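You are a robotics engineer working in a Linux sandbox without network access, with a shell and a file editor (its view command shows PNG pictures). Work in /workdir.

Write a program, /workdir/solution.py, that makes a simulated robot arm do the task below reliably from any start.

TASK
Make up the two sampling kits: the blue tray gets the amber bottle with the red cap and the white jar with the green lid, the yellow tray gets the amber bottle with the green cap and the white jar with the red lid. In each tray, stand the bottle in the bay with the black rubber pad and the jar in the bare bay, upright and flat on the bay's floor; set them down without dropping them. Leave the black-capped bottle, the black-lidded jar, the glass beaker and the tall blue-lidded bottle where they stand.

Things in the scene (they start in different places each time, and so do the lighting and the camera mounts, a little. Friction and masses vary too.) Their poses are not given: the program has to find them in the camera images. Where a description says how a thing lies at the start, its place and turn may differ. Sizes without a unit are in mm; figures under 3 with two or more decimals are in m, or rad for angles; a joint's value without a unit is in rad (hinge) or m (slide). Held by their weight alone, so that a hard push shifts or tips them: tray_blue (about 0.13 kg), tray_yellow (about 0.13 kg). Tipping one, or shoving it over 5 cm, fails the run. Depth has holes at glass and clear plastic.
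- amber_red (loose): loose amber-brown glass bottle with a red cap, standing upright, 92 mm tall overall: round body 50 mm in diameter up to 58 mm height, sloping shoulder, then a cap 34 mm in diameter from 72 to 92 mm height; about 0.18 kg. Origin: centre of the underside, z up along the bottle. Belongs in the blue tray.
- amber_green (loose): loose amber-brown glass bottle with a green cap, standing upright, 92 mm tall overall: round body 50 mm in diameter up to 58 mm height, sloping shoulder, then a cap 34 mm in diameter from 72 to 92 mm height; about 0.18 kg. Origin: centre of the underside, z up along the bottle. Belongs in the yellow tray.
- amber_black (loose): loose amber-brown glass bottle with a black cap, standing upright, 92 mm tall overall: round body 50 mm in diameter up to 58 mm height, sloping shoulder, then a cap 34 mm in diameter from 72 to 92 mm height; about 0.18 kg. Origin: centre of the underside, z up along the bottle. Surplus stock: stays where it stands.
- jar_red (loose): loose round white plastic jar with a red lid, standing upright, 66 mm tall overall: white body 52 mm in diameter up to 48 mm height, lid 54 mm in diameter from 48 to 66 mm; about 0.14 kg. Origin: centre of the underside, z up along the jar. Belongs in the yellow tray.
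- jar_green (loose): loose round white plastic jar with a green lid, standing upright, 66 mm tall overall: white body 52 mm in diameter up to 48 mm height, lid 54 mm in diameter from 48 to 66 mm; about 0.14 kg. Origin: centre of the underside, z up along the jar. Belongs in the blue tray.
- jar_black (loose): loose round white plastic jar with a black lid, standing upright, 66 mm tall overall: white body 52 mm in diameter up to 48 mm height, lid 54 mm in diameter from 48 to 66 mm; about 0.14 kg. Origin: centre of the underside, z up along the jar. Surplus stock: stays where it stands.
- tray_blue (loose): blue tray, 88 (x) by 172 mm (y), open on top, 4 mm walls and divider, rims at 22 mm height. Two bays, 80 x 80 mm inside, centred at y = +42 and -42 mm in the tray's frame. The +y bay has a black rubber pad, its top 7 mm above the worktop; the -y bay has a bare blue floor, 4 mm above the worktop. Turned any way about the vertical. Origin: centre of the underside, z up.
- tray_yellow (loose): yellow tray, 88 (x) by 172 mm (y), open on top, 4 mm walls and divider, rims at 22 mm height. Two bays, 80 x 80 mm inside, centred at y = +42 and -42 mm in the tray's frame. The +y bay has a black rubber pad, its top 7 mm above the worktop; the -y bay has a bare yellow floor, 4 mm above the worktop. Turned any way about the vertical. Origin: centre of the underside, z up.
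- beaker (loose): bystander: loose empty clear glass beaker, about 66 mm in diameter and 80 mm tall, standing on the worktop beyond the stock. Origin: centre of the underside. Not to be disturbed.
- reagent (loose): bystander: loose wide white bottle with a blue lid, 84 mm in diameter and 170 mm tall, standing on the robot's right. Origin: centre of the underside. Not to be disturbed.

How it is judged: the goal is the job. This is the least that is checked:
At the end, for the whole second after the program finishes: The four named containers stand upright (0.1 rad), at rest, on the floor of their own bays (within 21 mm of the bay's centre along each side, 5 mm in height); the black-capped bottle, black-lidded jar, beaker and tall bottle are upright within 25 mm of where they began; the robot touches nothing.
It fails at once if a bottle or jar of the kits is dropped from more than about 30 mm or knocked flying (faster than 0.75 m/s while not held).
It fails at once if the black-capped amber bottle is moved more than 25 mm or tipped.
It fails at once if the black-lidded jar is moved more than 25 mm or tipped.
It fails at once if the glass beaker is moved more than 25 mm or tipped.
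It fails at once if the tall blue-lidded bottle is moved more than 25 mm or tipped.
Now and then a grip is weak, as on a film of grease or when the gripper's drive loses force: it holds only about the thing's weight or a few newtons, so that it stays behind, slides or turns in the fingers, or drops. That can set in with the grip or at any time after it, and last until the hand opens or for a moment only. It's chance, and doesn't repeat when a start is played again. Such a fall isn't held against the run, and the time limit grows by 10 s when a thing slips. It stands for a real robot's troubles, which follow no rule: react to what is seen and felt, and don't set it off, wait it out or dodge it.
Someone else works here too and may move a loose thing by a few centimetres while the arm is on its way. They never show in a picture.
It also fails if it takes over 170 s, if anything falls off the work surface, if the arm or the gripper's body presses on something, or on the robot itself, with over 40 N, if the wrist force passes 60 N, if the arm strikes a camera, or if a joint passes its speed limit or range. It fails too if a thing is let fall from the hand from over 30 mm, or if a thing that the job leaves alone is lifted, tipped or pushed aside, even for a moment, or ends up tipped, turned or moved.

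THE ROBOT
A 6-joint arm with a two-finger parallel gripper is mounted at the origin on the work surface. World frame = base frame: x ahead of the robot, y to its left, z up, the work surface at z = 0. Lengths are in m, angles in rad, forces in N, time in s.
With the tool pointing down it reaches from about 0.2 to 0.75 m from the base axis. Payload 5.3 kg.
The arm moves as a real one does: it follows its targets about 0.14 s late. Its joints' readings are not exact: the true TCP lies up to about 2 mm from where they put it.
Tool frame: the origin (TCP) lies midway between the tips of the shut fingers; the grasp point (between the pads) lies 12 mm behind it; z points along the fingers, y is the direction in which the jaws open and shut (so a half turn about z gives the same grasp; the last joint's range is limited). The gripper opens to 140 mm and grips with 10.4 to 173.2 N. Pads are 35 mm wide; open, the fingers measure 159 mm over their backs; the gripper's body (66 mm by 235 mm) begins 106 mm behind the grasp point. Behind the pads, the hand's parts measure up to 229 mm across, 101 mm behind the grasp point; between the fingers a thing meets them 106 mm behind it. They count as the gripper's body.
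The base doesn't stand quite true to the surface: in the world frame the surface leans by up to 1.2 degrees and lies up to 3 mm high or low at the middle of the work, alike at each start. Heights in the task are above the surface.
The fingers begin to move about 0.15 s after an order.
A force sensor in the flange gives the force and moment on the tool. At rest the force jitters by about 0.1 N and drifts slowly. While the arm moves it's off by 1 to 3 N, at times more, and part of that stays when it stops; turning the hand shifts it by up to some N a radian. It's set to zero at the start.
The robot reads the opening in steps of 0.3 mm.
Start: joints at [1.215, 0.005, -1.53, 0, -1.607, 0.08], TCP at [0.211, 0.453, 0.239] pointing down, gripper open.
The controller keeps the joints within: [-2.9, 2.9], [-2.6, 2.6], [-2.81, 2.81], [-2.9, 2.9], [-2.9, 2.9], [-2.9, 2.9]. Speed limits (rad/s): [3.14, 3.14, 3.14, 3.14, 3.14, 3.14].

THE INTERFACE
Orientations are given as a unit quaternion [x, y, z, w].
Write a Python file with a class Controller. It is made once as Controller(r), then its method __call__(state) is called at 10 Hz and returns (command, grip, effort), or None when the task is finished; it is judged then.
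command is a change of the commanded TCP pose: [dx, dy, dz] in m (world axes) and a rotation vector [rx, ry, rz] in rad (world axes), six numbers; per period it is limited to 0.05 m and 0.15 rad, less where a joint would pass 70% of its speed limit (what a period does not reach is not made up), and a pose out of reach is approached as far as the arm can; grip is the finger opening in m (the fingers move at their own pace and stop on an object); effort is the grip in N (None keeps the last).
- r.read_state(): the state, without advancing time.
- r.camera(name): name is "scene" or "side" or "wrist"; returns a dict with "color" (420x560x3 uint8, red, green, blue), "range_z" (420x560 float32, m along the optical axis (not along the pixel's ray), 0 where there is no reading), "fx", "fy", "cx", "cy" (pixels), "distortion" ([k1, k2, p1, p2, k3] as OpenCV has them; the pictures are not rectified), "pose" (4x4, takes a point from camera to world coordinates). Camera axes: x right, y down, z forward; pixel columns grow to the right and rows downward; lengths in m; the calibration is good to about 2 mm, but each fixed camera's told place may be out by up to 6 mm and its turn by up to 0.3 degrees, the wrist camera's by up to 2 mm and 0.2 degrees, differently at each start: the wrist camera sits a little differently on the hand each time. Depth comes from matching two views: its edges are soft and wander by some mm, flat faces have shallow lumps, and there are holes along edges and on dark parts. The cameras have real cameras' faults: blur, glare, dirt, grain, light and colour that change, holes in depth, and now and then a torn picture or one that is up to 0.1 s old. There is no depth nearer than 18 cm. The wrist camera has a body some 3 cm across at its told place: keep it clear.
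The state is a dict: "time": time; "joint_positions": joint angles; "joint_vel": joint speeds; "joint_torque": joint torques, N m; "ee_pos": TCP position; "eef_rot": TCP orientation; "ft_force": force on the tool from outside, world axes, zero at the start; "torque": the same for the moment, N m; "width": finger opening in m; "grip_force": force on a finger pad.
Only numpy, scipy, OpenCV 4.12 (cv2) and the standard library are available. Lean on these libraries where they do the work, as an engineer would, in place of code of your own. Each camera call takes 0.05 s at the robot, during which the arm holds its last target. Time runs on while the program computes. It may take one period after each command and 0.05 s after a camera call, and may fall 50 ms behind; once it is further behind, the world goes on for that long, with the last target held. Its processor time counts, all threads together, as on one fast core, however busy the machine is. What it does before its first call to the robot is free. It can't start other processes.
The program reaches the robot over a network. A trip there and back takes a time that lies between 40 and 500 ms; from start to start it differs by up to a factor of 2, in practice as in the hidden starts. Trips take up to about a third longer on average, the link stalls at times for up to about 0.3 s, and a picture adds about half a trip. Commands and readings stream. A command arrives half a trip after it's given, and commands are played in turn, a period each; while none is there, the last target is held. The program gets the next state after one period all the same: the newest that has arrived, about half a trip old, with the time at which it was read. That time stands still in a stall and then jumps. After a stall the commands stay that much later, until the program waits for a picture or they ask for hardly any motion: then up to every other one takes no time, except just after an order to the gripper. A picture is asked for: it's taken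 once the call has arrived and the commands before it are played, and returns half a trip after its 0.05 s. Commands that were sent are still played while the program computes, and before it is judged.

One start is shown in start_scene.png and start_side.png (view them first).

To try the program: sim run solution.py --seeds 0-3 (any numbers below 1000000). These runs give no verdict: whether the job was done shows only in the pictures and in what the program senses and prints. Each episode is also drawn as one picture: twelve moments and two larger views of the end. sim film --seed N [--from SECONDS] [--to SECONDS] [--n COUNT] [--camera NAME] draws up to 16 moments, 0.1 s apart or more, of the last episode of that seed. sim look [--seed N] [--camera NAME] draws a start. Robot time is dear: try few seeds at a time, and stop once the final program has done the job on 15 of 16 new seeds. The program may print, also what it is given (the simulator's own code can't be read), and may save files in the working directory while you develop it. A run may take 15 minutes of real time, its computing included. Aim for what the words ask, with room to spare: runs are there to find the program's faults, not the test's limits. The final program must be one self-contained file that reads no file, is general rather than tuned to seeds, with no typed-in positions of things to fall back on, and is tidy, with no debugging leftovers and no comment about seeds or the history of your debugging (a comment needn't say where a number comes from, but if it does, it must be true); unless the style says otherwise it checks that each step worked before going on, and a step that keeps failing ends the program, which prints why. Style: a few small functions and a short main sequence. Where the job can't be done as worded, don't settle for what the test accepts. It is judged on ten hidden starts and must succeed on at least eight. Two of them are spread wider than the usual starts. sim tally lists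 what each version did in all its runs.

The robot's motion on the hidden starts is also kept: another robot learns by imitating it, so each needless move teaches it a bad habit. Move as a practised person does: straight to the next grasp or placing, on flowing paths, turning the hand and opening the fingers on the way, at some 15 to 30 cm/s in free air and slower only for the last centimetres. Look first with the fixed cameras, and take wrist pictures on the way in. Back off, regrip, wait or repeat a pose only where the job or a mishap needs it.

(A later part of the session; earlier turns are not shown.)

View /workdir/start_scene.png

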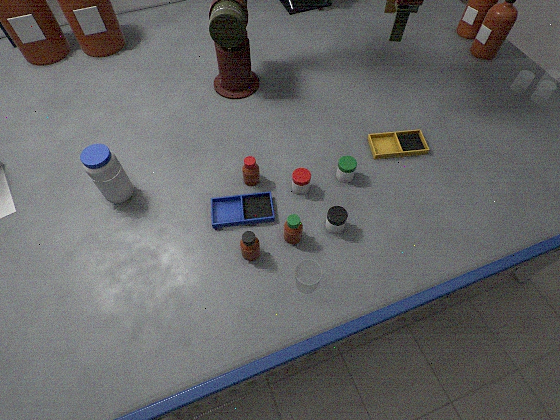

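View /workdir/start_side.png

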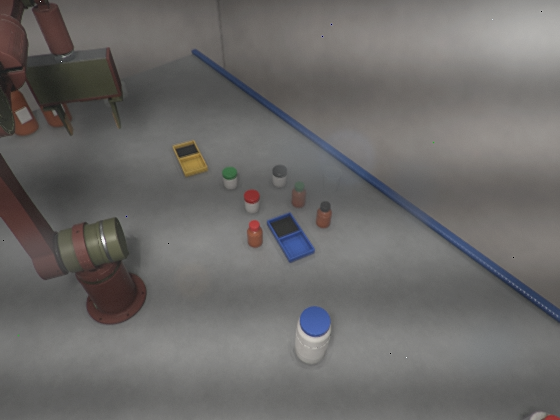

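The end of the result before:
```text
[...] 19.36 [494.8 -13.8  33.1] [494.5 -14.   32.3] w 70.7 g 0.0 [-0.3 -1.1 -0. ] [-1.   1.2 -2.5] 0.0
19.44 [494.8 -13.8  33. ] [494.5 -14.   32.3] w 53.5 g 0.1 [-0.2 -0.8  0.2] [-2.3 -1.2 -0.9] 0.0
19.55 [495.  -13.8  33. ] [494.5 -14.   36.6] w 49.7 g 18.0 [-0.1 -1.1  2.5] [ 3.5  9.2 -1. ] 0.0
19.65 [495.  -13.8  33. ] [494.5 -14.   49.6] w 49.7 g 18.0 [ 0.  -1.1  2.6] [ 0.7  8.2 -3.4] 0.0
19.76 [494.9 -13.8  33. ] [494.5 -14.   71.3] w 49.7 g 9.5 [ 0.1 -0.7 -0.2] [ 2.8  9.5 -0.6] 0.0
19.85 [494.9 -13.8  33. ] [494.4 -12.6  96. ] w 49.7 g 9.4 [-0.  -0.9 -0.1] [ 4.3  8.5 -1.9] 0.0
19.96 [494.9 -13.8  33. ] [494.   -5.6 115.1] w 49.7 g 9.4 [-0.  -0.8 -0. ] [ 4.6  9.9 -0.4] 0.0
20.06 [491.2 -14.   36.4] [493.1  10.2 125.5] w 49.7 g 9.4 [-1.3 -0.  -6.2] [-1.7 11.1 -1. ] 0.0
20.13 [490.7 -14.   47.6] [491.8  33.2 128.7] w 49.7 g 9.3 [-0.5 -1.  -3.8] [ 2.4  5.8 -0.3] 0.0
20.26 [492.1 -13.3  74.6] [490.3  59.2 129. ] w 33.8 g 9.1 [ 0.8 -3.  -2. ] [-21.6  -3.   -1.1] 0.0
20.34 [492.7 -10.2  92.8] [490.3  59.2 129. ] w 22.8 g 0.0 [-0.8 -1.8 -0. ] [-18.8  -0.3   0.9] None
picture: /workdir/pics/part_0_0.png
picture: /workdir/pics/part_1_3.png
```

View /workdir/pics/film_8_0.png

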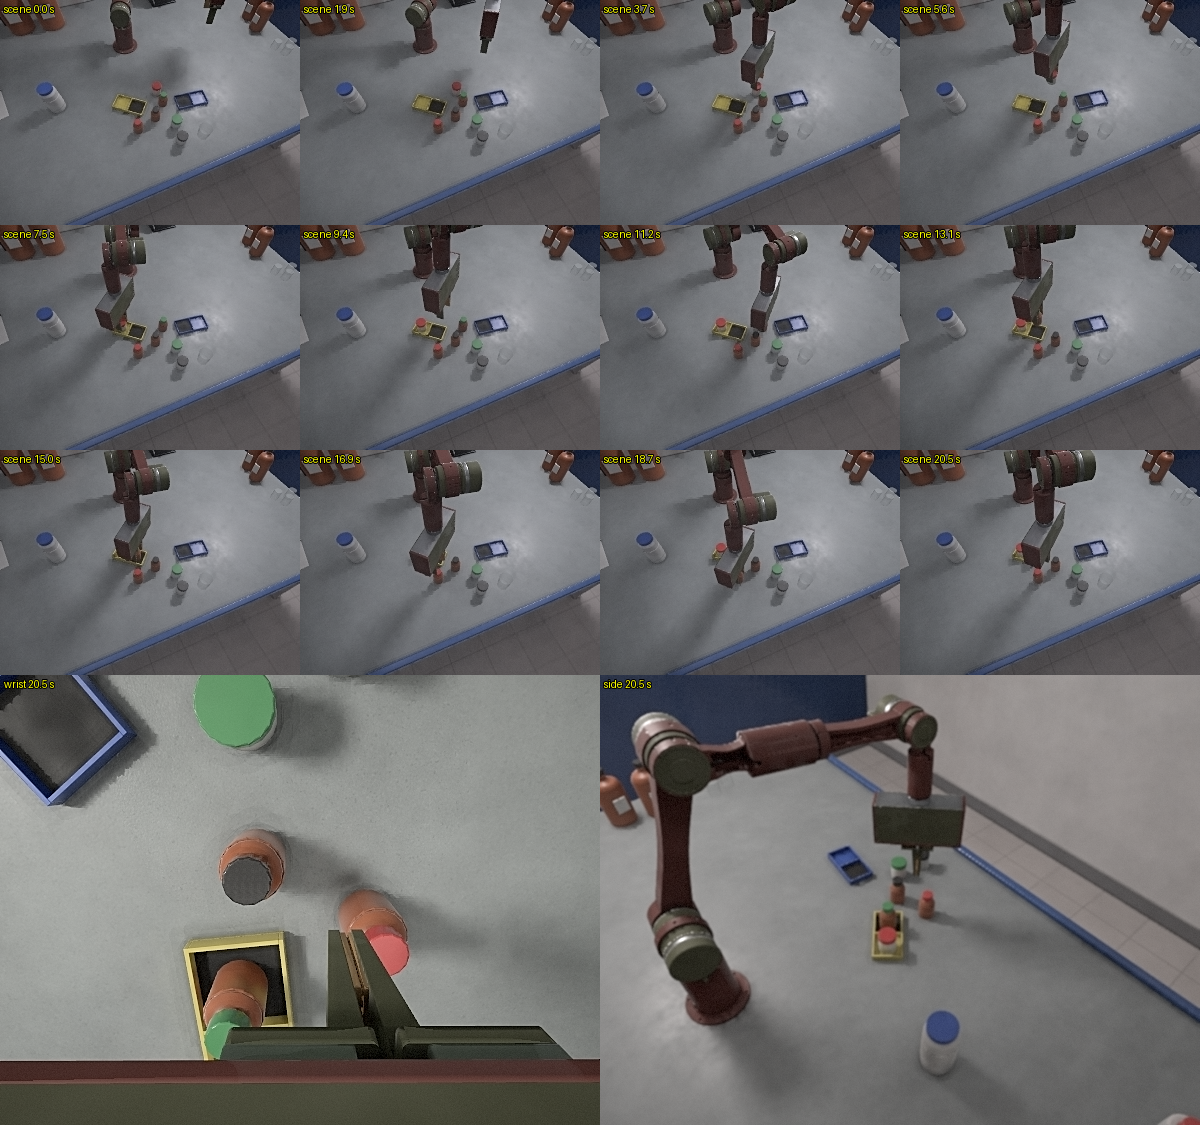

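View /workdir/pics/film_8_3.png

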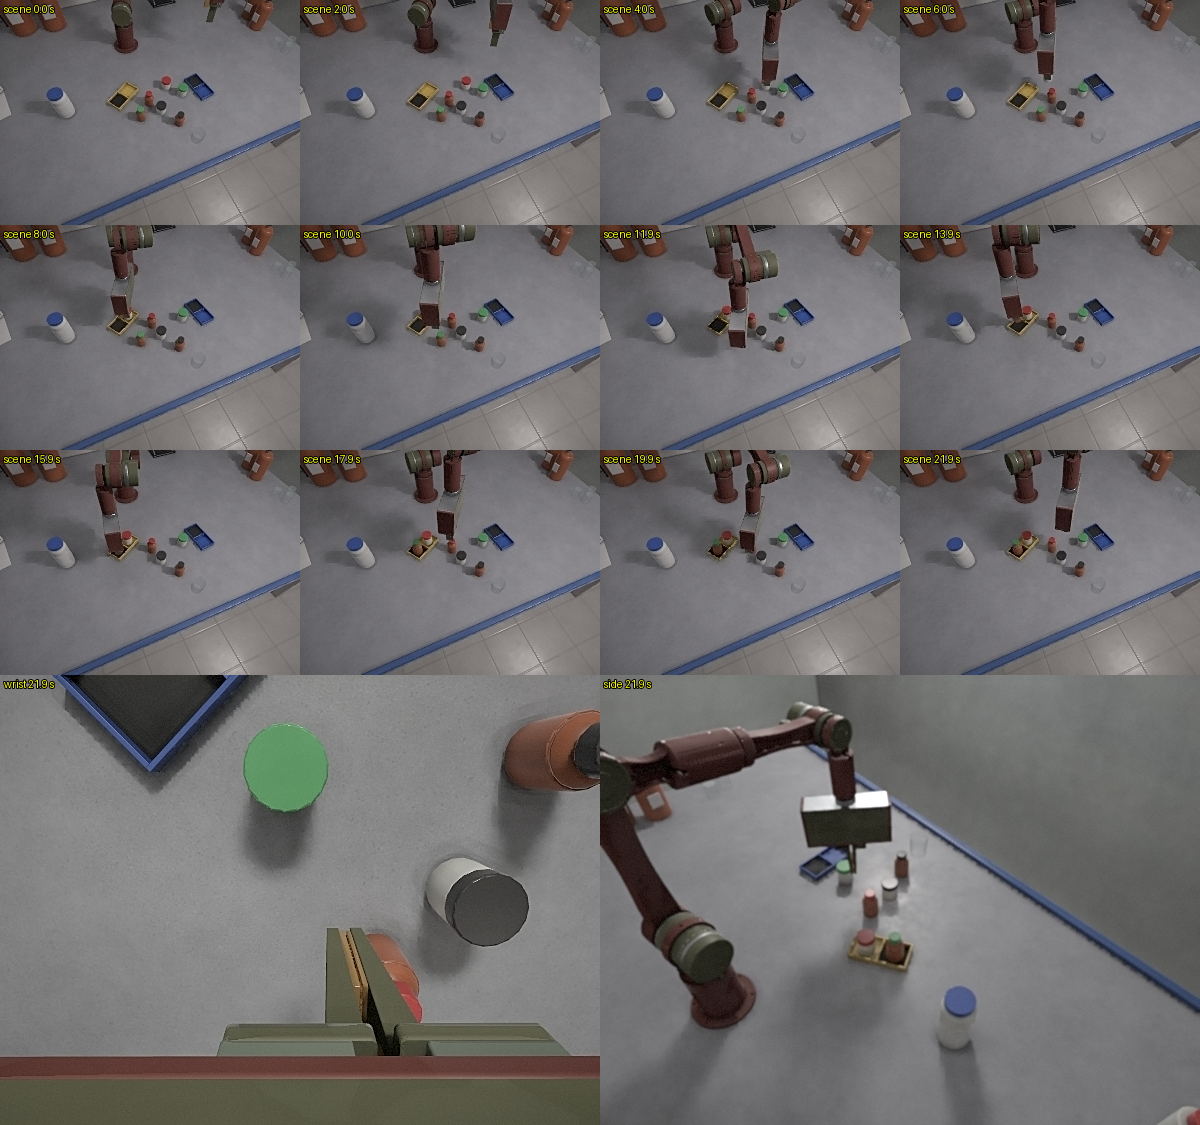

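```bash
cd /workdir; cat > solution.py <<'E'
"""Make up two sampling kits: stand a bottle and a jar in the bays of each tray.

The fixed cameras give the layout; a wrist picture on the way in corrects each grasp and each
placing. A container that slips is found again, stood up if it has toppled, and taken anew.
Places are (x, y, height above the worktop), in metres.
"""
from dataclasses import dataclass, field
from itertools import permutations, product

import cv2
import numpy as np
from scipy.optimize import least_squares
from scipy.spatial.transform import Rotation, Slerp

cv2.setNumThreads(1)

KITS = {("bottle", "red"): "blue", ("jar", "green"): "blue",
        ("bottle", "green"): "yellow", ("jar", "red"): "yellow"}
SHAPES = {  # enclosing cylinders, bottom to top: (radius, height of the upper face)
    "bottle": ((0.025, 0.066), (0.017, 0.092)),
    "jar": ((0.027, 0.066),),
    "beaker": ((0.040, 0.080),),  # over size, as glass is located only roughly
    "reagent": ((0.042, 0.170),),
}
PROFILES = {  # heights and the radii there; the cap or lid spans the last two heights
    "bottle": ((0, 0.058, 0.072, 0.092), (0.025, 0.025, 0.017, 0.017)),
    "jar": ((0, 0.047, 0.048, 0.066), (0.026, 0.026, 0.027, 0.027)),
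}
GRIPS = {  # best first: (fingertip height on the container, diameter held, gap at each finger)
    "bottle": ((0.032, 0.050, 0.011), (0.074, 0.034, 0.011)),
    "jar": ((0.032, 0.054, 0.011), (0.032, 0.054, 0.006)),
}
BAYS = {"bottle": (0.042, 0.007), "jar": (-0.042, 0.004)}  # y in the tray, floor height
TRAY_WALLS = np.array([0.042, 0.084])  # half size between the walls' centre lines
RIM = 0.022
HUES = {"blue": (225, 25), "yellow": (55, 17), "red": (355, 14), "green": (130, 40)}  # degrees, +-

WORK_CENTRE, WORK_HALF = np.array([0.51, 0.0]), np.array([0.38, 0.65])  # the area searched
UPPER_ARM, FOREARM, HAND, SHOULDER_HEIGHT, SIDE_OFFSET = 0.3975, 0.4966, 0.429, 0.252, 0.04
UP = np.array([0.0, 0.0, 1.0])

PERIOD = 0.1
FAST, NEAR, SLOW, CREEP = 0.27, 0.15, 0.04, 0.008  # m/s
TURN_RATE, TILT_RATE = 1.0, 0.6  # rad/s
EFFORT = 18.0  # N
SQUEEZE = 0.006  # the fingers are sent this far inside a container's diameter
LOOK_ABOVE = 0.05  # fingertips over a container for the picture before a grasp
HOVER = 0.034  # load over its floor before it is lowered: a slip here leaves it between the fingers
HEADROOM = 0.03  # over the things passed on the way
HIGH = 0.17  # fingertip height for searching, and for tilting the hand
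TRIES = 5


class Mishap(Exception):
    """A step went wrong, and may be tried again."""


class Failure(Exception):
    """The job cannot go on."""


def turned(xy, angle):
    c, s = np.cos(angle), np.sin(angle)
    x, y = np.moveaxis(np.asarray(xy), -1, 0)
    return np.stack([c * x - s * y, s * x + c * y], -1)


def distance(a, b):
    """Distance as seen from above."""
    return float(np.linalg.norm(np.subtract(a[:2], b[:2])))


def above(place, height):
    return np.append(place[:2], height)


def thinned(rows, count):
    return rows[np.linspace(0, len(rows) - 1, count).astype(int)]


@dataclass(eq=False)
class Thing:
    kind: str
    colour: str
    base: np.ndarray  # centre of the underside
    axis: np.ndarray = field(default_factory=UP.copy)
    mishaps: int = 0

    @property
    def top(self):
        return self.base[2] + SHAPES[self.kind][-1][1]

    @property
    def middle(self):
        return self.base + self.axis * SHAPES[self.kind][-1][1] / 2

    @property
    def tilt(self):
        return np.arccos(np.clip(self.axis[2], -1, 1))

    def cylinders(self):
        return [(*self.middle[:2], radius, self.base[2] + top) for radius, top in SHAPES[self.kind]]

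    def __str__(self):
        return f"{self.colour} {self.kind}"


@dataclass(eq=False)
class Tray:
    colour: str
    pose: np.ndarray  # x, y, yaw

    def bay(self, kind):
        """Centre of the floor of the bay for this kind of container."""
        offset, floor = BAYS[kind]
        return above(self.pose[:2] + turned([0.0, offset], self.pose[2]), floor)

    def cylinders(self):
        """The walls, as rows of posts."""
        posts = np.mgrid[-5:6, -10:11].reshape(2, -1).T * TRAY_WALLS / (5, 10)
        posts = posts[wall_distance(posts, np.zeros(3)) < 1e-6]
        return [(*xy, 0.004, RIM) for xy in self.pose[:2] + turned(posts, self.pose[2])]


# ---------------------------------------------------------------- seeing

@dataclass
class Grid:
    """A top-down raster: columns run along x, rows along y."""
    centre: np.ndarray
    half: np.ndarray
    cell: float

    @property
    def size(self):
        return tuple(int(n) for n in np.broadcast_to(2 * self.half / self.cell + 1, 2))

    def index(self, xy):
        return ((xy - self.centre + self.half) / self.cell).astype(int)

    def peak(self, score):
        _, best, _, at = cv2.minMaxLoc(score)
        return self.centre - self.half + self.cell * np.array(at), best

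    def erase(self, score, xy, radius):
        cv2.circle(score, self.index(xy).tolist(), round(radius / self.cell), -1.0, -1)

    def disc_and_ring(self, radius, ring=0.006):
        """Averaging kernels for a disc and for the ring around it."""
        n = int((radius + ring) / self.cell)
        r = self.cell * np.hypot(*np.mgrid[-n:n + 1, -n:n + 1])
        masks = r <= radius, (r > radius) & (r <= radius + ring)
        return [np.float32(mask / mask.sum()) for mask in masks]


WORK_GRID = Grid(WORK_CENTRE, WORK_HALF, 0.003)


def fit_plane(points):
    """Robust (a, b, c) of the worktop z = a x + b y + c."""
    design = np.c_[points[:, :2], np.ones(len(points))]
    plane = np.array([0.0, 0.0, np.median(points[:, 2])])
    for band in (0.012, 0.006, 0.004, 0.003):
        near = abs(design @ plane - points[:, 2]) < band
        plane = np.linalg.lstsq(design[near], points[near, 2], rcond=None)[0]
    return plane


class View:
    """One rectified picture, with each pixel's colour, place and height above the worktop."""

    def __init__(self, picture):
        fx, fy, cx, cy = (picture[key] for key in ("fx", "fy", "cx", "cy"))
        matrix = np.array([[fx, 0, cx], [0, fy, cy], [0, 0, 1]])
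        rows, cols = picture["range_z"].shape
        maps = cv2.initUndistortRectifyMap(matrix, np.array(picture["distortion"]), None,
                                           matrix, (cols, rows), cv2.CV_32FC1)
        depth = cv2.remap(picture["range_z"], *maps, cv2.INTER_NEAREST)
        colour = cv2.remap(picture["color"], *maps, cv2.INTER_LINEAR)
        pose = np.array(picture["pose"])
        self.projection = matrix @ np.linalg.inv(pose)[:3]
        points = cv2.transform(np.dstack([
            depth * np.float32((np.arange(cols) - cx) / fx),
            depth * np.float32((np.arange(rows) - cy) / fy)[:, None], depth]), pose[:3])
        self.hole = depth == 0
        self.xy = points[..., :2]
        inside = abs(self.xy - np.float32(WORK_CENTRE)) < WORK_HALF
        self.in_area = ~self.hole & inside[..., 0] & inside[..., 1]
        low = (self.in_area & (abs(points[..., 2]) < 0.035))[::5, ::5]
        if low.sum() < 200:
            raise Mishap("the picture shows too little of the worktop")
        self.plane = fit_plane(points[::5, ::5][low].astype(float))
        a, b, c = np.float32(self.plane)
        self.height = points[..., 2] - (a * points[..., 0] + b * points[..., 1] + c)
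        self.height[self.hole] = np.nan
        grey = np.median(colour[::5, ::5][low], axis=0)  # the worktop sets the white balance
        self.rgb = colour / np.float32(np.maximum(grey, 1))
        self.hsv = cv2.cvtColor(cv2.GaussianBlur(self.rgb, (3, 3), 0.6), cv2.COLOR_RGB2HSV)

    def between(self, low, high):
        return self.in_area & (self.height > low) & (self.height < high)

    def coloured(self, colour, mask):
        """For each pixel of the mask, whether it has this colour."""
        (middle, spread), (hue, saturation, _) = HUES[colour], self.hsv[mask].T
        return (abs((hue - middle + 180) % 360 - 180) < spread) & (saturation > 0.25)

    def top_down(self, image, grid, height):
        """Project an image onto a level plane at this height."""
        (a, b, c), (x, y) = self.plane, grid.centre - grid.half
        to_plane = np.array([[grid.cell, 0, x], [0, grid.cell, y], [0, 0, 1]])
        to_world = np.array([[1, 0, 0], [0, 1, 0], [a, b, c + height], [0, 0, 1]])
        return cv2.warpPerspective(np.float32(image), self.projection @ to_world @ to_plane,
                                   grid.size, flags=cv2.INTER_LINEAR | cv2.WARP_INVERSE_MAP)

    def top_score(self, grid, kind, top):
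        """Per cell, up to 1: a container's round top at this height, with nothing around it."""
        level = self.top_down(abs(self.height - top) < 0.007, grid, top)
        lower = self.top_down(self.height < top - 0.010, grid, top)
        taller = self.top_down(abs(self.height - top - 0.024) < 0.010, grid, top)
        disc, ring = grid.disc_and_ring(SHAPES[kind][-1][0])
        return (cv2.filter2D(level - lower - taller, -1, 0.8 * disc)
                + cv2.filter2D(0.2 * lower - 0.4 * level, -1, ring))

    def redness(self, xy, kind, top):
        """Colour of a cap or lid: positive for red, negative for green, near 0 for black."""
        patch = Grid(xy, 0.6 * SHAPES[kind][-1][0], 0.002)
        red, green, _ = np.median(self.top_down(self.rgb, patch, top), axis=(0, 1))
        return (red - green) / (red + green + 0.3)

    def wall_points(self, colour):
        """Where the picture shows the walls of the tray of this colour."""
        mask = self.between(0.011, RIM + 0.008)
        return self.xy[mask][self.coloured(colour, mask)].astype(float)


def find_tops(views, kind, count, others):
    """The best places for upright containers of one kind, away from the things already found."""
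    score = sum(view.top_score(WORK_GRID, kind, SHAPES[kind][-1][1]) for view in views) / len(views)
    places = []
    for _ in range(count):
        for place in [thing.base for thing in others] + places:
            WORK_GRID.erase(score, place[:2], 0.045)
        xy, best = WORK_GRID.peak(score)
        if best < 0.12:
            raise Mishap(f"a {kind} was not found")
        places.append(above(xy, 0.0))
    return places


def find_stock(views, kind, others):
    """The three containers of one kind, told apart by colour."""
    top = SHAPES[kind][-1][1]
    places = sorted(find_tops(views, kind, 3, others),
                    key=lambda place: sum(view.redness(place[:2], kind, top) for view in views))
    return [Thing(kind, colour, place) for colour, place in zip(("green", "black", "red"), places)]


def find_beaker(views):
    """Glass leaves a hole in the depth: find where a beaker best explains the holes."""
    holes = np.mean([view.top_down(view.hole, WORK_GRID, height)
                     for view in views for height in (0.005, 0.04, 0.075)], axis=0)
    xy, best = WORK_GRID.peak(cv2.filter2D(holes, -1, WORK_GRID.disc_and_ring(0.033)[0]))
    if best < 0.35:
        raise Mishap("the beaker was not found")
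    return Thing("beaker", "glass", above(xy, 0.0))


def wall_distance(points, pose):
    """Distance from points to the nearest wall or divider of a tray at a pose (or poses)."""
    local = abs(turned(points - pose[..., None, :2], -pose[..., None, 2]))
    out_x, out_y = np.moveaxis(local - TRAY_WALLS, -1, 0)
    to_side = np.hypot(out_x, np.maximum(out_y, 0))
    to_end = np.hypot(np.minimum(abs(out_y), local[..., 1]), np.maximum(out_x, 0))
    return np.minimum(to_side, to_end)


def fit_tray(points, guess):
    """The tray pose near a guess that fits these wall points; None unless they pin it down."""
    points = points[np.linalg.norm(points - guess[:2], axis=1) < 0.15]
    if len(points) < 60:
        return None
    points = thinned(points, 240)
    steps = np.mgrid[-6:7, -6:7, -4:5].reshape(3, -1).T * (0.008, 0.008, 0.1)
    misfit = np.minimum(wall_distance(points[::4], guess + steps), 0.012).mean(axis=1)
    start = guess + steps[np.argmin(misfit + np.linalg.norm(steps * (0.02, 0.02, 0.001), axis=1))]
    pose = least_squares(lambda p: np.r_[wall_distance(points, p), (p - guess) * (0.3, 0.3, 0.01)],
                         start, loss="soft_l1", f_scale=0.003, x_scale=(1, 1, 15), max_nfev=15).x
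    fitting = points[wall_distance(points, pose) < 0.008]
    if len(fitting) < 0.7 * len(points) or np.ptp(turned(fitting, -pose[2]), axis=0).min() < 0.03:
        return None
    return pose


def find_tray(views, colour):
    """A tray's pose; of its two bays, the one with less of the tray's colour has the pad."""
    clouds = [view.wall_points(colour) for view in views]
    points = np.vstack(clouds)
    if len(points) < 60:
        raise Mishap(f"the {colour} tray was not found")
    points = points[np.linalg.norm(points - np.median(points, axis=0), axis=1) < 0.13]
    centre, (along, across), angle = cv2.minAreaRect(np.float32(points * 1000))
    guess = np.array([*np.divide(centre, 1000), np.radians(angle + 90 * (along > across))])
    poses = [pose for cloud in clouds if (pose := fit_tray(cloud, guess)) is not None]
    if not poses:
        raise Mishap(f"the {colour} tray's walls were not made out")
    tray = Tray(colour, np.mean(poses, axis=0))

    def tint(kind):
        patch = Grid(tray.bay(kind)[:2], 0.018, 0.003)
        red, green, blue = np.mean([v.top_down(v.rgb, patch, 0.006) for v in views], axis=(0, 1, 2))
        return (blue - red if colour == "blue" else red - blue) + 0.3 * green

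    if tint("bottle") > tint("jar"):
        tray.pose[2] += np.pi
    return tray


def fit_container(kind, points, on_cap):
    """Base and axis of a container lying any way, from points on its body and on its cap."""
    heights, radii = PROFILES[kind]
    lowest, highest = np.where(on_cap, heights[2], 0), np.where(on_cap, heights[3], heights[2])

    def misfit(pose):
        offset, length = points - pose[:3], np.linalg.norm(pose[3:])
        along = offset @ pose[3:] / length
        out = np.sqrt(np.maximum((offset ** 2).sum(axis=1) - along ** 2, 0))
        along = along + heights[3] / 2
        outside = np.max([out - np.interp(along, heights, radii), lowest - along, along - highest], 0)
        return np.append(outside, length - 0.05)

    middle = points.mean(axis=0) - 0.018 * UP
    axes = [UP, -UP] + [above(turned([1, 0], k * np.pi / 3), 0) for k in range(6)]
    fit = min((least_squares(misfit, np.r_[middle, 0.05 * axis], loss="soft_l1", f_scale=0.002,
                             max_nfev=20) for axis in axes), key=lambda fit: fit.cost)
    if np.median(abs(fit.fun)) > 0.006:
        raise Mishap("what was seen does not have its shape")
    axis = fit.x[3:] / np.linalg.norm(fit.x[3:])
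    return fit.x[:3] - axis * heights[3] / 2, axis


class World:
    """What is known of the worktop and the things on it."""

    def __init__(self, views):
        self.plane = np.mean([view.plane for view in views], axis=0)
        self.wrist_planes = []
        self.things = [Thing("reagent", "blue", *find_tops(views, "reagent", 1, []))]
        self.things += find_stock(views, "bottle", self.things)
        self.things += find_stock(views, "jar", self.things)
        self.things.append(find_beaker(views))
        self.trays = {colour: find_tray(views, colour) for colour in ("blue", "yellow")}
        self.kit = [thing for thing in self.things if (thing.kind, thing.colour) in KITS]

    def surface(self, place):
        """World z of the worktop under a place."""
        return self.plane @ above(place, 1)

    def tray_for(self, thing):
        return self.trays[KITS[thing.kind, thing.colour]]

    def bay_for(self, thing):
        return self.tray_for(thing).bay(thing.kind)

    def in_bay(self, thing):
        tray = self.tray_for(thing)
        offset = thing.base - tray.bay(thing.kind)
        return (thing.tilt == 0 and abs(offset[2]) < 0.008
                and abs(turned(offset[:2], -tray.pose[2])).max() < 0.018)

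    def obstacles(self, *left_out):
        """Everything else, as rows of standing cylinders: x, y, radius, top."""
        return np.array([cylinder for thing in [*self.things, *self.trays.values()]
                         if thing not in left_out for cylinder in thing.cylinders()])

    def sight(self, view, thing, reach=0.055, least=0.35):
        """Where the picture shows a container upright near its known place, or None."""
        grid = Grid(thing.base[:2], reach + 0.035, 0.0015)
        score = view.top_score(grid, thing.kind, thing.top)
        for _ in range(3):
            xy, best = grid.peak(score)
            if best < least:
                break
            nearest = min(self.things, key=lambda other: distance(xy, other.base))
            redness = view.redness(xy, thing.kind, thing.top)
            wrong = {"red": redness < 0.03, "green": redness > -0.03, "black": abs(redness) > 0.12}
            if nearest is thing and not wrong[thing.colour] and distance(xy, thing.base) < reach:
                return above(xy, thing.base[2])
            grid.erase(score, xy, 0.035)
        return None

    def update(self, view, *left_out):
        """Take in a wrist picture; return the containers that it shows standing."""
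        self.wrist_planes.append(view.plane)
        self.plane = np.median(self.wrist_planes, axis=0)
        seen = []
        for thing in self.things:
            if thing.kind in GRIPS and thing not in left_out:
                if (place := self.sight(view, thing)) is not None:
                    thing.base = place
                    seen.append(thing)
        return seen

    def update_tray(self, view, tray):
        """Correct a tray's pose if the picture shows enough of it; say whether it did."""
        pose = fit_tray(view.wall_points(tray.colour), tray.pose)
        if pose is not None:
            tray.pose = pose
        return pose is not None

    def unexplained(self, view, thing):
        """Rows (x, y, height, has its cap's colour) for the points that are on no other thing."""
        mask = view.between(RIM + 0.008, 0.12)
        points = np.c_[view.xy[mask], view.height[mask], view.coloured(thing.colour, mask)]
        for other in self.things:
            if other is not thing:
                seen = self.sight(view, other, least=0.25)
                gap = np.linalg.norm(points[:, :2] - (other.base if seen is None else seen)[:2], axis=1)
                points = points[gap > SHAPES[other.kind][0][0] + 0.009]
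        return points

    def relocate(self, views, thing):
        """Find a container that may be anywhere, and may have toppled."""
        points = np.vstack([self.unexplained(view, thing) for view in views])
        grid = Grid(WORK_CENTRE, WORK_HALF, 0.006)
        filled = np.zeros(grid.size[::-1], np.float32)
        columns, rows = grid.index(points[:, :2]).T
        np.maximum.at(filled, (rows, columns), 1 + 2 * points[:, 3])
        xy, best = grid.peak(cv2.filter2D(filled, -1, grid.disc_and_ring(0.03)[0]))
        if best < 0.4:
            raise Mishap("it is not to be seen")
        points = thinned(points[np.linalg.norm(points[:, :2] - xy, axis=1) < 0.08], 300)
        thing.base, thing.axis = fit_container(thing.kind, points[:, :3], points[:, 3] > 0)
        if thing.tilt < 0.2:
            floor = thing.base[2] if thing.base[2] > 0.003 else 0.0
            thing.base, thing.axis = above(thing.middle, floor), UP


# ---------------------------------------------------------------- planning

@dataclass
class Grasp:
    tcp: np.ndarray
    rotation: Rotation
    diameter: float
    opening: float
    room: float  # least distance from the hand to other things


def pointing_down(yaw):
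    return Rotation.from_euler("xz", np.stack(np.broadcast_arrays(np.pi, yaw), -1))


def heading(rotation):
    x, y, _ = rotation.apply([1, 0, 0])
    return np.arctan2(y, x)


def hand_points(opening):
    """Points on the fingers, the gripper's body, the wrist and its camera, in the tool frame."""
    fingers = [(x, side * (opening / 2 + back), -z) for x in (-0.0175, 0, 0.0175) for side in (-1, 1)
               for z in (0, 0.015, 0.03, 0.06, 0.09) for back in (0, 0.010 + 0.055 * z)]
    body = product((-0.033, 0.033), np.linspace(-0.118, 0.118, 8), (-0.113, -0.16, -0.21))
    wrist = product((-0.045, 0.045), (-0.03, 0.03), np.linspace(-0.25, -HAND, 5))
    camera = product((0.075, 0.115), (-0.04, -0.005), (-0.19, -0.23))
    return np.array([*fingers, *body, *wrist, *camera])


def clearance(tcps, rotations, opening, obstacles):
    """For each pose of the hand, its least distance from the obstacles and the worktop."""
    points = np.reshape(tcps, (-1, 1, 3)) + hand_points(opening) @ rotations.inv().as_matrix()
    x, y, z = np.moveaxis(points, -1, 0)[..., None]
    obstacles = obstacles[obstacles[:, 3] > z.min() - 0.01]
    beside = np.hypot(x - obstacles[:, 0], y - obstacles[:, 1]) - obstacles[:, 2]
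    gaps = np.maximum(beside, z - obstacles[:, 3]).min(axis=2, initial=1.0)
    return np.minimum(gaps, z[..., 0]).min(axis=1)


def choose_turn(tcp, opening, obstacles, present):
    """The downward orientation that keeps clear of things with the least turning; its clearance."""
    yaws = heading(present) + 0.08 * np.arange(-36, 37)
    yaws = yaws[(abs(yaws - np.arctan2(tcp[1], tcp[0])) < 2.3) & (abs(yaws) < 2.9)]
    rotations = pointing_down(yaws)
    room = clearance(tcp, rotations, opening, obstacles[obstacles[:, 3] > RIM])
    best = np.argmax(np.minimum(room, 0.018) - 0.006 * abs(yaws - heading(present)))
    return rotations[best], room[best]


def plan_grasp(world, thing, present):
    """The first of the container's grips that has room for the fingers, else the roomiest."""
    grasps = []
    for height, diameter, gap in GRIPS[thing.kind]:
        tcp, opening = thing.base + height * UP, diameter + 2 * gap
        rotation, room = choose_turn(tcp, opening, world.obstacles(thing), present)
        grasps.append(Grasp(tcp, rotation, diameter, opening, room))
        if room > 0.007:
            break
    return max(grasps, key=lambda grasp: grasp.room)


def choose_next(world, todo, arm):
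    """First of the order with the least empty travel; hemmed-in containers wait their turn."""
    cramped = {thing: max(0.010 - plan_grasp(world, thing, arm.rotation).room, 0) for thing in todo}

    def cost(order):
        starts = [arm.position] + [world.bay_for(thing) for thing in order]
        travel = sum(distance(start, thing.base) for start, thing in zip(starts, order))
        return travel + 100 * cramped[order[0]]

    return min(permutations(todo), key=cost)[0]


def arch(start, goal, obstacles, hang=0.0, lift=0.0):
    """Corners of a low arch to a goal, for a load that hangs this far below the fingertips.

    The path begins by rising straight to at least the height `lift`.
    """
    line = start[:2] + np.linspace(0, 1, 41)[:, None] * (goal - start)[:2]
    gaps = np.linalg.norm(line[:, None] - obstacles[:, :2], axis=2) - obstacles[:, 2]
    needed = np.where(gaps < 0.07, obstacles[:, 3], 0).max(axis=1) + hang + HEADROOM
    needed[0] = max(needed[0], lift)
    cruise = max(needed.max(), goal[2] + 0.02)
    last = max([34, *np.flatnonzero(needed > goal[2])])
    corners = [above(line[last], cruise), goal]
    if start[2] < cruise:
        first = min([last // 2, *np.flatnonzero(needed > start[2])])
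        corners.insert(0, above(line[first], cruise))
    return corners


def wrist_joints(tcps, rotations):
    """The shoulder-to-wrist distance and the last three joint angles for poses of the hand."""
    x, y, z = (tcps - rotations.apply([0, 0, HAND]) - SHOULDER_HEIGHT * UP).T
    out = np.sqrt(np.maximum(x ** 2 + y ** 2 - SIDE_OFFSET ** 2, 1e-6))
    span = np.hypot(out, z)
    bend = np.arccos(np.clip((FOREARM ** 2 + span ** 2 - UPPER_ARM ** 2) / (2 * FOREARM * span), -1, 1))
    forearm = Rotation.from_euler("ZY", np.c_[np.arctan2(y, x) + np.arctan2(SIDE_OFFSET, out),
                                              np.arctan2(out, z) + bend])
    return span, *(forearm.inv() * rotations * Rotation.from_rotvec(np.pi * UP)).as_euler("ZYZ").T


def passable(poses, opening, obstacles):
    """Whether a way through these poses keeps clear of things, joint limits and singularities."""
    knots, steps = np.arange(len(poses)), np.linspace(0, len(poses) - 1, 8 * len(poses) - 7)
    tcps = np.transpose([np.interp(steps, knots, column) for column in zip(*[p for p, _ in poses])])
    rotations = Slerp(knots, Rotation.concatenate([rotation for _, rotation in poses]))(steps)
    span, roll, pitch, spin = wrist_joints(tcps, rotations)
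    if not np.all((span > 0.3) & (span < 0.87) & (abs(roll) < 2.0) & (pitch > 0.5) & (pitch < 2.25)
                  & (abs(spin) < 2.65)) or abs(np.diff(spin)).max() > 1:
        return False
    return clearance(tcps, rotations, opening, obstacles[obstacles[:, 3] > RIM]).min() > 0.002


def leaning_grasps(world, thing):
    """Grasps across a toppled container, with the hand leaning towards its cap; best first."""
    diameter = GRIPS[thing.kind][0][1]
    yaw = np.arctan2(thing.axis[1], thing.axis[0])
    pivot, obstacles = above(turned([0, 1], yaw), 0), world.obstacles(thing)
    leans = np.linspace(max(thing.tilt - 1.15, 0), min(thing.tilt, 0.9), 4)
    rated = []
    for lean, flip, depth, gap in product(leans, (0, np.pi), (0.014, 0.007, 0), (0.010, 0.005)):
        rotation = Rotation.from_rotvec(lean * pivot) * pointing_down(yaw + flip)
        tcp = thing.base + 0.046 * thing.axis + rotation.apply([0, 0, depth])
        room = min(clearance(tcp, rotation, diameter + 2 * g, obstacles)[0] for g in (0, gap))
        merit = min(room, 0.006) + 0.2 * depth + 0.3 * gap - 0.002 * abs(lean - thing.tilt / 2)
        if room > 0.001:
            rated.append((merit, Grasp(tcp, rotation, diameter, diameter + 2 * gap, room)))
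    return [grasp for _, grasp in sorted(rated, key=lambda pair: -pair[0])]


def free_places(world, thing):
    """Places near a container where it could stand with room all round; nearest first."""
    obstacles = world.obstacles(thing)
    places = thing.middle[:2] + 0.04 * np.mgrid[-7:8, -7:8].reshape(2, -1).T
    gaps = np.linalg.norm(places[:, None] - obstacles[:, :2], axis=2) - obstacles[:, 2]
    places = places[(gaps.min(axis=1) > 0.07) & (abs(np.linalg.norm(places, axis=1) - 0.52) < 0.17)]
    return sorted((above(xy, 0) for xy in places), key=lambda xy: distance(xy, thing.middle))[:12]


def plan_righting(world, thing, arm):
    """A grasp on a toppled container, a place to stand it, and the hand's pose when it stands."""
    obstacles = world.obstacles(thing)
    righting, _ = Rotation.align_vectors(UP, thing.axis)
    for grasp in leaning_grasps(world, thing):
        start = (above(grasp.tcp, HIGH), grasp.rotation)
        level = (above(grasp.tcp, HIGH), pointing_down(heading(grasp.rotation)))
        if not passable([(arm.position, arm.rotation), level, start, (grasp.tcp, grasp.rotation)],
                        grasp.opening, obstacles):
            continue
        for spin, place in product((0, 0.7, -0.7, 1.4, -1.4, 2.1, -2.1), free_places(world, thing)):
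            turn = Rotation.from_rotvec(spin * UP) * righting
            tcp, rotation = place + turn.apply(grasp.tcp - thing.base), turn * grasp.rotation
            way = [start, (above(tcp, HIGH), rotation), (tcp, rotation), (above(tcp, HIGH), rotation),
                   (above(place, HIGH), pointing_down(heading(rotation)))]
            if (clearance(tcp, rotation, grasp.opening, obstacles)[0] > 0.015
                    and passable(way, grasp.opening, obstacles)):
                return grasp, place, tcp, rotation
    raise Mishap("there is no room to stand it up")


# ---------------------------------------------------------------- moving

class Arm:
    """Streams commands. Its generators, and the steps built on them, yield one per period."""

    def __init__(self, robot):
        self.robot = robot
        self.state = robot.read_state()
        self.target = np.array(self.state["ee_pos"], float)  # as commanded, in the world frame
        self.rotation = Rotation.from_quat(self.state["eef_rot"])
        self.opening = self.state["width"]
        self.world = None
        self.holding = False
        self.backing_off = False

    @property
    def position(self):
        return self.target - self.world.surface(self.target) * UP

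    def arrived(self):
        return np.linalg.norm(self.state["ee_pos"] - self.target) < 0.0012

    def weak(self):
        return self.state["grip_force"] < 0.75 * EFFORT

    def view(self, camera):
        picture = self.robot.camera(camera)
        self.state = self.robot.read_state()
        self.watch()
        return View(picture)

    def watch(self):
        if self.holding and self.state["width"] < self.opening + 0.002:
            self.holding = False
            raise Mishap("it slipped out of the fingers")
        if not (self.holding or self.backing_off) and self.opening < self.state["width"] + 0.002:
            if np.linalg.norm(self.state["ft_force"]) > 25:
                raise Mishap("the hand ran into something")

    def step(self, target, rotation):
        change = np.r_[target - self.target, (rotation * self.rotation.inv()).as_rotvec()]
        self.target, self.rotation = target, rotation
        yield change, self.opening, EFFORT
        self.watch()

    def wait(self, until, seconds):
        """Hold still until a condition is met; say whether it was."""
        for _ in range(round(seconds / PERIOD)):
            if until():
                return True
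            yield from self.step(self.target, self.rotation)
        return until()

    def move(self, corners, speeds, rotation=None, opening=None, until=None, turn_rate=TURN_RATE):
        """Follow legs with rounded corners, turning and opening the hand while it travels across.

        Say whether the end was reached before the condition `until` was met.
        """
        rotation = self.rotation if rotation is None else rotation
        points = np.array([self.target] + [p + self.world.surface(p) * UP for p in corners])
        legs = np.diff(points, axis=0)
        share = np.linalg.norm(legs[:, :2], axis=1) + np.r_[1e-6, np.zeros(len(legs) - 1)]
        share /= share.sum()
        angle = (rotation * self.rotation.inv()).magnitude()
        durations = np.maximum(np.linalg.norm(legs, axis=1) / speeds, share * angle / turn_rate)
        times = np.cumsum(np.r_[0, durations + 1e-6])
        ticks = np.linspace(0, times[-1], int(np.ceil(times[-1] / PERIOD)) + 1)
        path = [np.convolve(np.pad(np.interp(ticks, times, column), 3, "edge"), (1, 2, 2, 1), "valid") / 6
                for column in (*points.T, np.r_[0, np.cumsum(share)])]
        turn = Slerp([0, 1], Rotation.concatenate([self.rotation, rotation]))
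        for *target, progress in np.transpose(path)[1:]:
            if opening is not None and progress > 0.6:
                self.opening = opening
            yield from self.step(np.array(target), turn(np.clip(progress, 0, 1)))
            if until is not None and until():
                return False
        return True

    def travel(self, corners, *args, **options):
        """Move at full speed, but ease away from a container for the first centimetres."""
        if distance(corners[0], self.position) < 0.001 and corners[0][2] > self.position[2] + 0.05:
            speeds = [NEAR] + [FAST] * len(corners)
            return (yield from self.move([self.position + 0.03 * UP, *corners], speeds, *args, **options))
        return (yield from self.move(corners, FAST, *args, **options))

    def grip(self, grasp):
        self.opening = grasp.diameter - SQUEEZE
        yield from self.wait(lambda: self.state["grip_force"] > 2, 1.5)
        yield from self.wait(lambda: not self.weak(), 0.2)
        if abs(self.state["width"] - grasp.diameter) > 0.0035:
            raise Mishap("the fingers did not close on it")
        self.holding = True

    def release(self, grasp):
        self.holding, self.opening = False, grasp.opening
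        if not (yield from self.wait(lambda: self.state["width"] > grasp.diameter + 0.004, 2.0)):
            raise Failure("the gripper does not open")

    def lower(self, rest, doubt=0.0):
        """Lower the load to about where it will rest, then creep on until its floor is felt."""
        unloaded = self.state["ft_force"][2]

        def touching():
            return self.state["ft_force"][2] > unloaded + 4

        end = rest + (doubt - 0.001) * UP
        yield from self.move([above(end, min(end[2] + 0.018, self.position[2])), end + 0.008 * UP, end],
                             (NEAR, NEAR, SLOW))
        yield from self.wait(lambda: touching() or self.arrived(), 1.5)
        if not touching():
            yield from self.move([rest - (doubt + 0.005) * UP], CREEP, until=touching)


# ---------------------------------------------------------------- the steps

def survey(arm):
    """Find everything with the two fixed cameras."""
    for _ in range(TRIES):
        try:
            return World([arm.view("scene"), arm.view("side")])
        except Mishap as mishap:
            reason = mishap
    raise Failure(f"the scene was not made out: {reason}")


def reach_for(arm, world, thing):
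    """Travel to above a container and see exactly where it stands; return the grasp to use."""
    grasp = plan_grasp(world, thing, arm.rotation)
    for _ in range(TRIES):
        corners = arch(arm.position, above(grasp.tcp, thing.top + LOOK_ABOVE), world.obstacles())
        yield from arm.travel(corners, grasp.rotation, grasp.opening)
        if thing not in world.update(arm.view("wrist")):
            raise Mishap("it is not where it stood")
        grasp = plan_grasp(world, thing, arm.rotation)
        if grasp.room < 0.001:
            raise Mishap("there is no room for the fingers")
        if distance(grasp.tcp, arm.position) < 0.035:
            return grasp
    raise Mishap("it keeps moving")


def descend(arm, thing, grasp):
    """Come down round a container, lining up with it before the fingers reach its top."""
    arm.opening = grasp.opening
    yield from arm.move([above(grasp.tcp, thing.top + 0.028), grasp.tcp + 0.012 * UP, grasp.tcp],
                        (NEAR, NEAR, 2 * SLOW), grasp.rotation)


def carry(arm, world, thing, grasp):
    """Grip a container and bring it over its bay. If the grip fades on lifting, set it back."""
    hang = grasp.tcp[2] - thing.base[2]
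    rest, obstacles = world.bay_for(thing) + hang * UP, world.obstacles(thing)
    rotation, _ = choose_turn(rest, grasp.opening, obstacles, arm.rotation)
    for _ in range(TRIES):
        yield from arm.grip(grasp)
        corners = arch(arm.position, rest + HOVER * UP, obstacles, hang, thing.top + HEADROOM)
        if (yield from arm.travel(corners, rotation,
                                  until=lambda: arm.weak() and distance(arm.position, grasp.tcp) < 0.01)):
            return
        print(f"{thing}: the grip faded; gripping again")
        yield from set_back(arm, grasp)
    raise Mishap("the grip keeps fading")


def set_back(arm, grasp):
    """Return a load to where it was taken from, making sure it is still held before lowering it."""
    if arm.position[2] > grasp.tcp[2] + 0.025:
        yield from arm.wait(arm.arrived, 1.0)
        yield from arm.move([above(grasp.tcp, min(arm.position[2], grasp.tcp[2] + HOVER))], NEAR,
                            grasp.rotation)
        yield from arm.wait(arm.arrived, 1.0)
    yield from arm.move([grasp.tcp], 2 * SLOW, grasp.rotation)
    yield from arm.release(grasp)


def set_in_bay(arm, world, thing, grasp):
    """See exactly where the tray is, and stand the container in its bay."""
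    tray = world.tray_for(thing)
    for camera in ("wrist", "wrist", "scene", "side"):
        view = arm.view(camera)
        if camera == "wrist":
            world.update(view, thing)
        if world.update_tray(view, tray):
            break
    else:
        raise Failure(f"the {tray.colour} tray is no longer to be seen")
    bay = tray.bay(thing.kind)
    rest = bay + grasp.tcp - thing.base
    if distance(rest, arm.position) > 0.012:
        yield from arm.move([above(rest, arm.position[2])], NEAR)
    yield from arm.lower(rest)
    thing.base = bay
    yield from arm.release(grasp)


def examine(arm, world, thing):
    """Look closely at a fallen container, until it is well in view and has stopped rolling."""
    for _ in range(3 * TRIES):
        before = thing.middle
        viewpoint = above(before - arm.rotation.apply([0.03, 0, 0]), HIGH)
        if distance(viewpoint, arm.position) > 0.02:
            rotation, _ = choose_turn(viewpoint, arm.opening, world.obstacles(), arm.rotation)
            yield from arm.move(arch(arm.position, viewpoint, world.obstacles()), FAST, rotation)
        yield from arm.wait(arm.arrived, 1.0)
        view = arm.view("wrist")
        world.update(view, thing)
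        for tray in world.trays.values():
            if distance(tray.pose, before) < 0.13:
                world.update_tray(view, tray)
        world.relocate([view], thing)
        if thing.tilt == 0 or distance(thing.middle, before) < 0.002:
            return
    raise Mishap("it keeps rolling")


def stand_up(arm, world, thing):
    """Take a toppled container with a leaning hand, turn it upright and stand it on the worktop."""
    yield from examine(arm, world, thing)
    if thing.tilt == 0:
        return
    if thing.tilt > 2.0:
        raise Failure(f"the {thing} has landed upside down")
    grasp, place, tcp, rotation = plan_righting(world, thing, arm)
    over, level = above(grasp.tcp, HIGH), pointing_down(heading(grasp.rotation))
    yield from arm.move([over], FAST, level, grasp.opening)
    yield from arm.move([over], FAST, grasp.rotation, turn_rate=TILT_RATE)
    yield from arm.move([grasp.tcp + 0.015 * UP, grasp.tcp], (NEAR, SLOW))
    yield from arm.grip(grasp)
    yield from arm.travel([over])
    yield from arm.move([above(tcp, HIGH)], NEAR, rotation, turn_rate=TILT_RATE)
    yield from arm.move([tcp + HOVER * UP], NEAR)
    yield from arm.wait(arm.arrived, 1.0)
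    yield from arm.lower(tcp, doubt=0.003)
    thing.base, thing.axis = place, UP
    yield from arm.release(grasp)
    yield from arm.travel([above(tcp, HIGH)])
    yield from arm.move([above(place, HIGH)], FAST, pointing_down(heading(rotation)), turn_rate=TILT_RATE)


def deliver(arm, world, thing):
    """Bring one container to its bay."""
    if thing.tilt > 0:
        yield from stand_up(arm, world, thing)
    grasp = yield from reach_for(arm, world, thing)
    if not world.in_bay(thing):
        yield from descend(arm, thing, grasp)
        yield from carry(arm, world, thing, grasp)
        yield from set_in_bay(arm, world, thing, grasp)


def recover(arm, world, thing):
    """Lift the empty hand clear and find a container again, moving aside if the hand hides it."""
    if arm.holding:
        raise Failure(f"the {thing} is in the hand, and cannot be placed")
    arm.backing_off = True
    arm.opening = max(arm.opening, GRIPS[thing.kind][0][1] + 0.012)
    yield from arm.move([above(arm.position, HIGH)], FAST)
    yield from arm.move([arm.position], FAST, pointing_down(heading(arm.rotation)), turn_rate=TILT_RATE)
    arm.backing_off = False
    for _ in range(TRIES):
        try:
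            return world.relocate([arm.view("scene"), arm.view("side")], thing)
        except Mishap as mishap:
            reason = mishap
        aside = turned(arm.position[:2], -0.3 * np.sign(arm.position[1]))
        yield from arm.move([above(aside, HIGH + 0.06)], FAST)
    raise Failure(f"the {thing} is lost: {reason}")


def inspect_kits(arm, world):
    """Lift the hand clear; return the containers that no camera shows standing in their bays."""
    clear = max(thing.top for thing in world.kit) + LOOK_ABOVE
    yield from arm.travel([above(arm.position, max(clear, arm.position[2]))])
    unseen = world.kit
    for camera in ("scene", "side", "wrist"):
        if unseen:
            view = arm.view(camera)
            unseen = [thing for thing in unseen if world.sight(view, thing, 0.035, 0.25) is None]
    return unseen


def persist(arm, world, thing, lost=False):
    """Deliver one container, recovering from mishaps until there have been too many."""
    while thing.mishaps < TRIES:
        try:
            if lost:
                yield from recover(arm, world, thing)
            yield from deliver(arm, world, thing)
            return
        except Mishap as mishap:
            print(f"{thing}: {mishap}")
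            thing.mishaps += 1
            lost = True
    raise Failure(f"the {thing} could not be placed in {TRIES} tries")


def make_up_kits(arm):
    world = arm.world = survey(arm)
    todo = list(world.kit)
    while todo:
        thing = choose_next(world, todo, arm)
        yield from persist(arm, world, thing)
        todo.remove(thing)
    unseen = yield from inspect_kits(arm, world)
    for thing in unseen:
        print(f"{thing}: not seen in its bay; looking closer")
        yield from persist(arm, world, thing, lost=True)
    if unseen and (unseen := (yield from inspect_kits(arm, world))):
        raise Failure(f"not seen in its bay: {', '.join(map(str, unseen))}")
    print("Both kits are made up.")


class Controller:
    def __init__(self, robot):
        self.arm = Arm(robot)
        self.job = make_up_kits(self.arm)

    def __call__(self, state):
        self.arm.state = state
        try:
            return next(self.job, None)
        except (Mishap, Failure) as reason:
            print(f"Stopped: {reason}")
            return None
E
cat > t2.py <<'E'
import pickle,glob,numpy as np
from solution import *
S=[st for st,*_ in pickle.load(open('data/r_17335609.pkl','rb'))[0]][::40]
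print(np.round(np.transpose(wrist_joints(np.array([s['ee_pos'] for s in S]),Rotation.from_quat([s['eef_rot'] for s in S]))),3))
print(np.round([s['joint_positions'][3:] for s in S],3))
E
python3 t2.py; cat solution.py rec.txt > dev.py; sim run dev.py --seeds 4-9
```

```text
[[ 6.490e-01  0.000e+00  1.607e+00  8.000e-02]
 [ 5.950e-01  0.000e+00  1.203e+00 -1.089e+00]
 [ 5.680e-01  2.000e-03  1.206e+00 -1.645e+00]
 [ 5.480e-01 -0.000e+00  1.409e+00 -1.920e+00]
 [ 7.040e-01  1.000e-03  1.403e+00 -1.738e+00]
 [ 6.170e-01  1.000e-03  1.303e+00 -1.008e+00]
 [ 6.530e-01  0.000e+00  1.242e+00 -1.176e+00]]
[[ 0.000e+00 -1.607e+00  8.000e-02]
 [ 0.000e+00 -1.203e+00 -1.089e+00]
 [ 2.000e-03 -1.206e+00 -1.645e+00]
 [-0.000e+00 -1.408e+00 -1.920e+00]
 [ 1.000e-03 -1.403e+00 -1.738e+00]
 [ 1.000e-03 -1.303e+00 -1.008e+00]
 [ 0.000e+00 -1.241e+00 -1.176e+00]]
seed 4: ran (33.0 s, 0.2 s of it while the program computed)
  peaks (forces smoothed over 0.04 s; joint_speed as a share of its limit): {'wrist_N': 9.14, 'joint_speed': 0.25}
  printed:
    Both kits are made up.
    /workdir/data/r_17852196.pkl
seed 5: ran (35.78 s, 0.15 s of it while the program computed)
  peaks (forces smoothed over 0.04 s; joint_speed as a share of its limit): {'wrist_N': 8.98, 'joint_speed': 0.2}
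  printed:
    Both kits are made up.
    /workdir/data/r_17853265.pkl
seed 6: ran (36.46 s, 0.15 s of it while the program computed)
  peaks (forces smoothed over 0.04 s; joint_speed as a share of its limit): {'wrist_N': 10.55, 'joint_speed': 0.2}
  printed:
    red bottle: the grip faded; gripping again
    Both kits are made up.
    /workdir/data/r_17855184.pkl
seed 7: ran (38.93 s, 0.2 s of it while the program computed)
  peaks (forces smoothed over 0.04 s; joint_speed as a share of its limit): {'wrist_N': 8.89, 'joint_speed': 0.21}
  printed:
    red jar: the grip faded; gripping again
    Both kits are made up.
    /workdir/data/r_17854999.pkl
seed 8: ran (34.98 s, 0.15 s of it while the program computed)
  peaks (forces smoothed over 0.04 s; joint_speed as a share of its limit): {'wrist_N': 11.08, 'joint_speed': 0.2}; upsets: ['amber_red was moved 16 mm at 3.1 s']
  printed:
    Both kits are made up.
    /workdir/data/r_17871142.pkl
seed 9: ran (37.88 s, 0.14 s of it while the program computed)
  peaks (forces smoothed over 0.04 s; joint_speed as a share of its limit): {'wrist_N': 10.37, 'joint_speed': 0.37}; upsets: ['amber_red was moved 22 mm at 4.3 s']
  printed:
    green bottle: the grip faded; gripping again
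    Both kits are made up.
    /workdir/data/r_17872041.pkl
seed 4 drawn, picture: /workdir/pics/film_14_4.png
seed 5 drawn, picture: /workdir/pics/film_14_5.png
seed 6 drawn, picture: /workdir/pics/film_14_6.png
seed 7 drawn, picture: /workdir/pics/film_14_7.png
seed 8 drawn, picture: /workdir/pics/film_14_8.png
seed 9 drawn, picture: /workdir/pics/film_14_9.png
6 run
```

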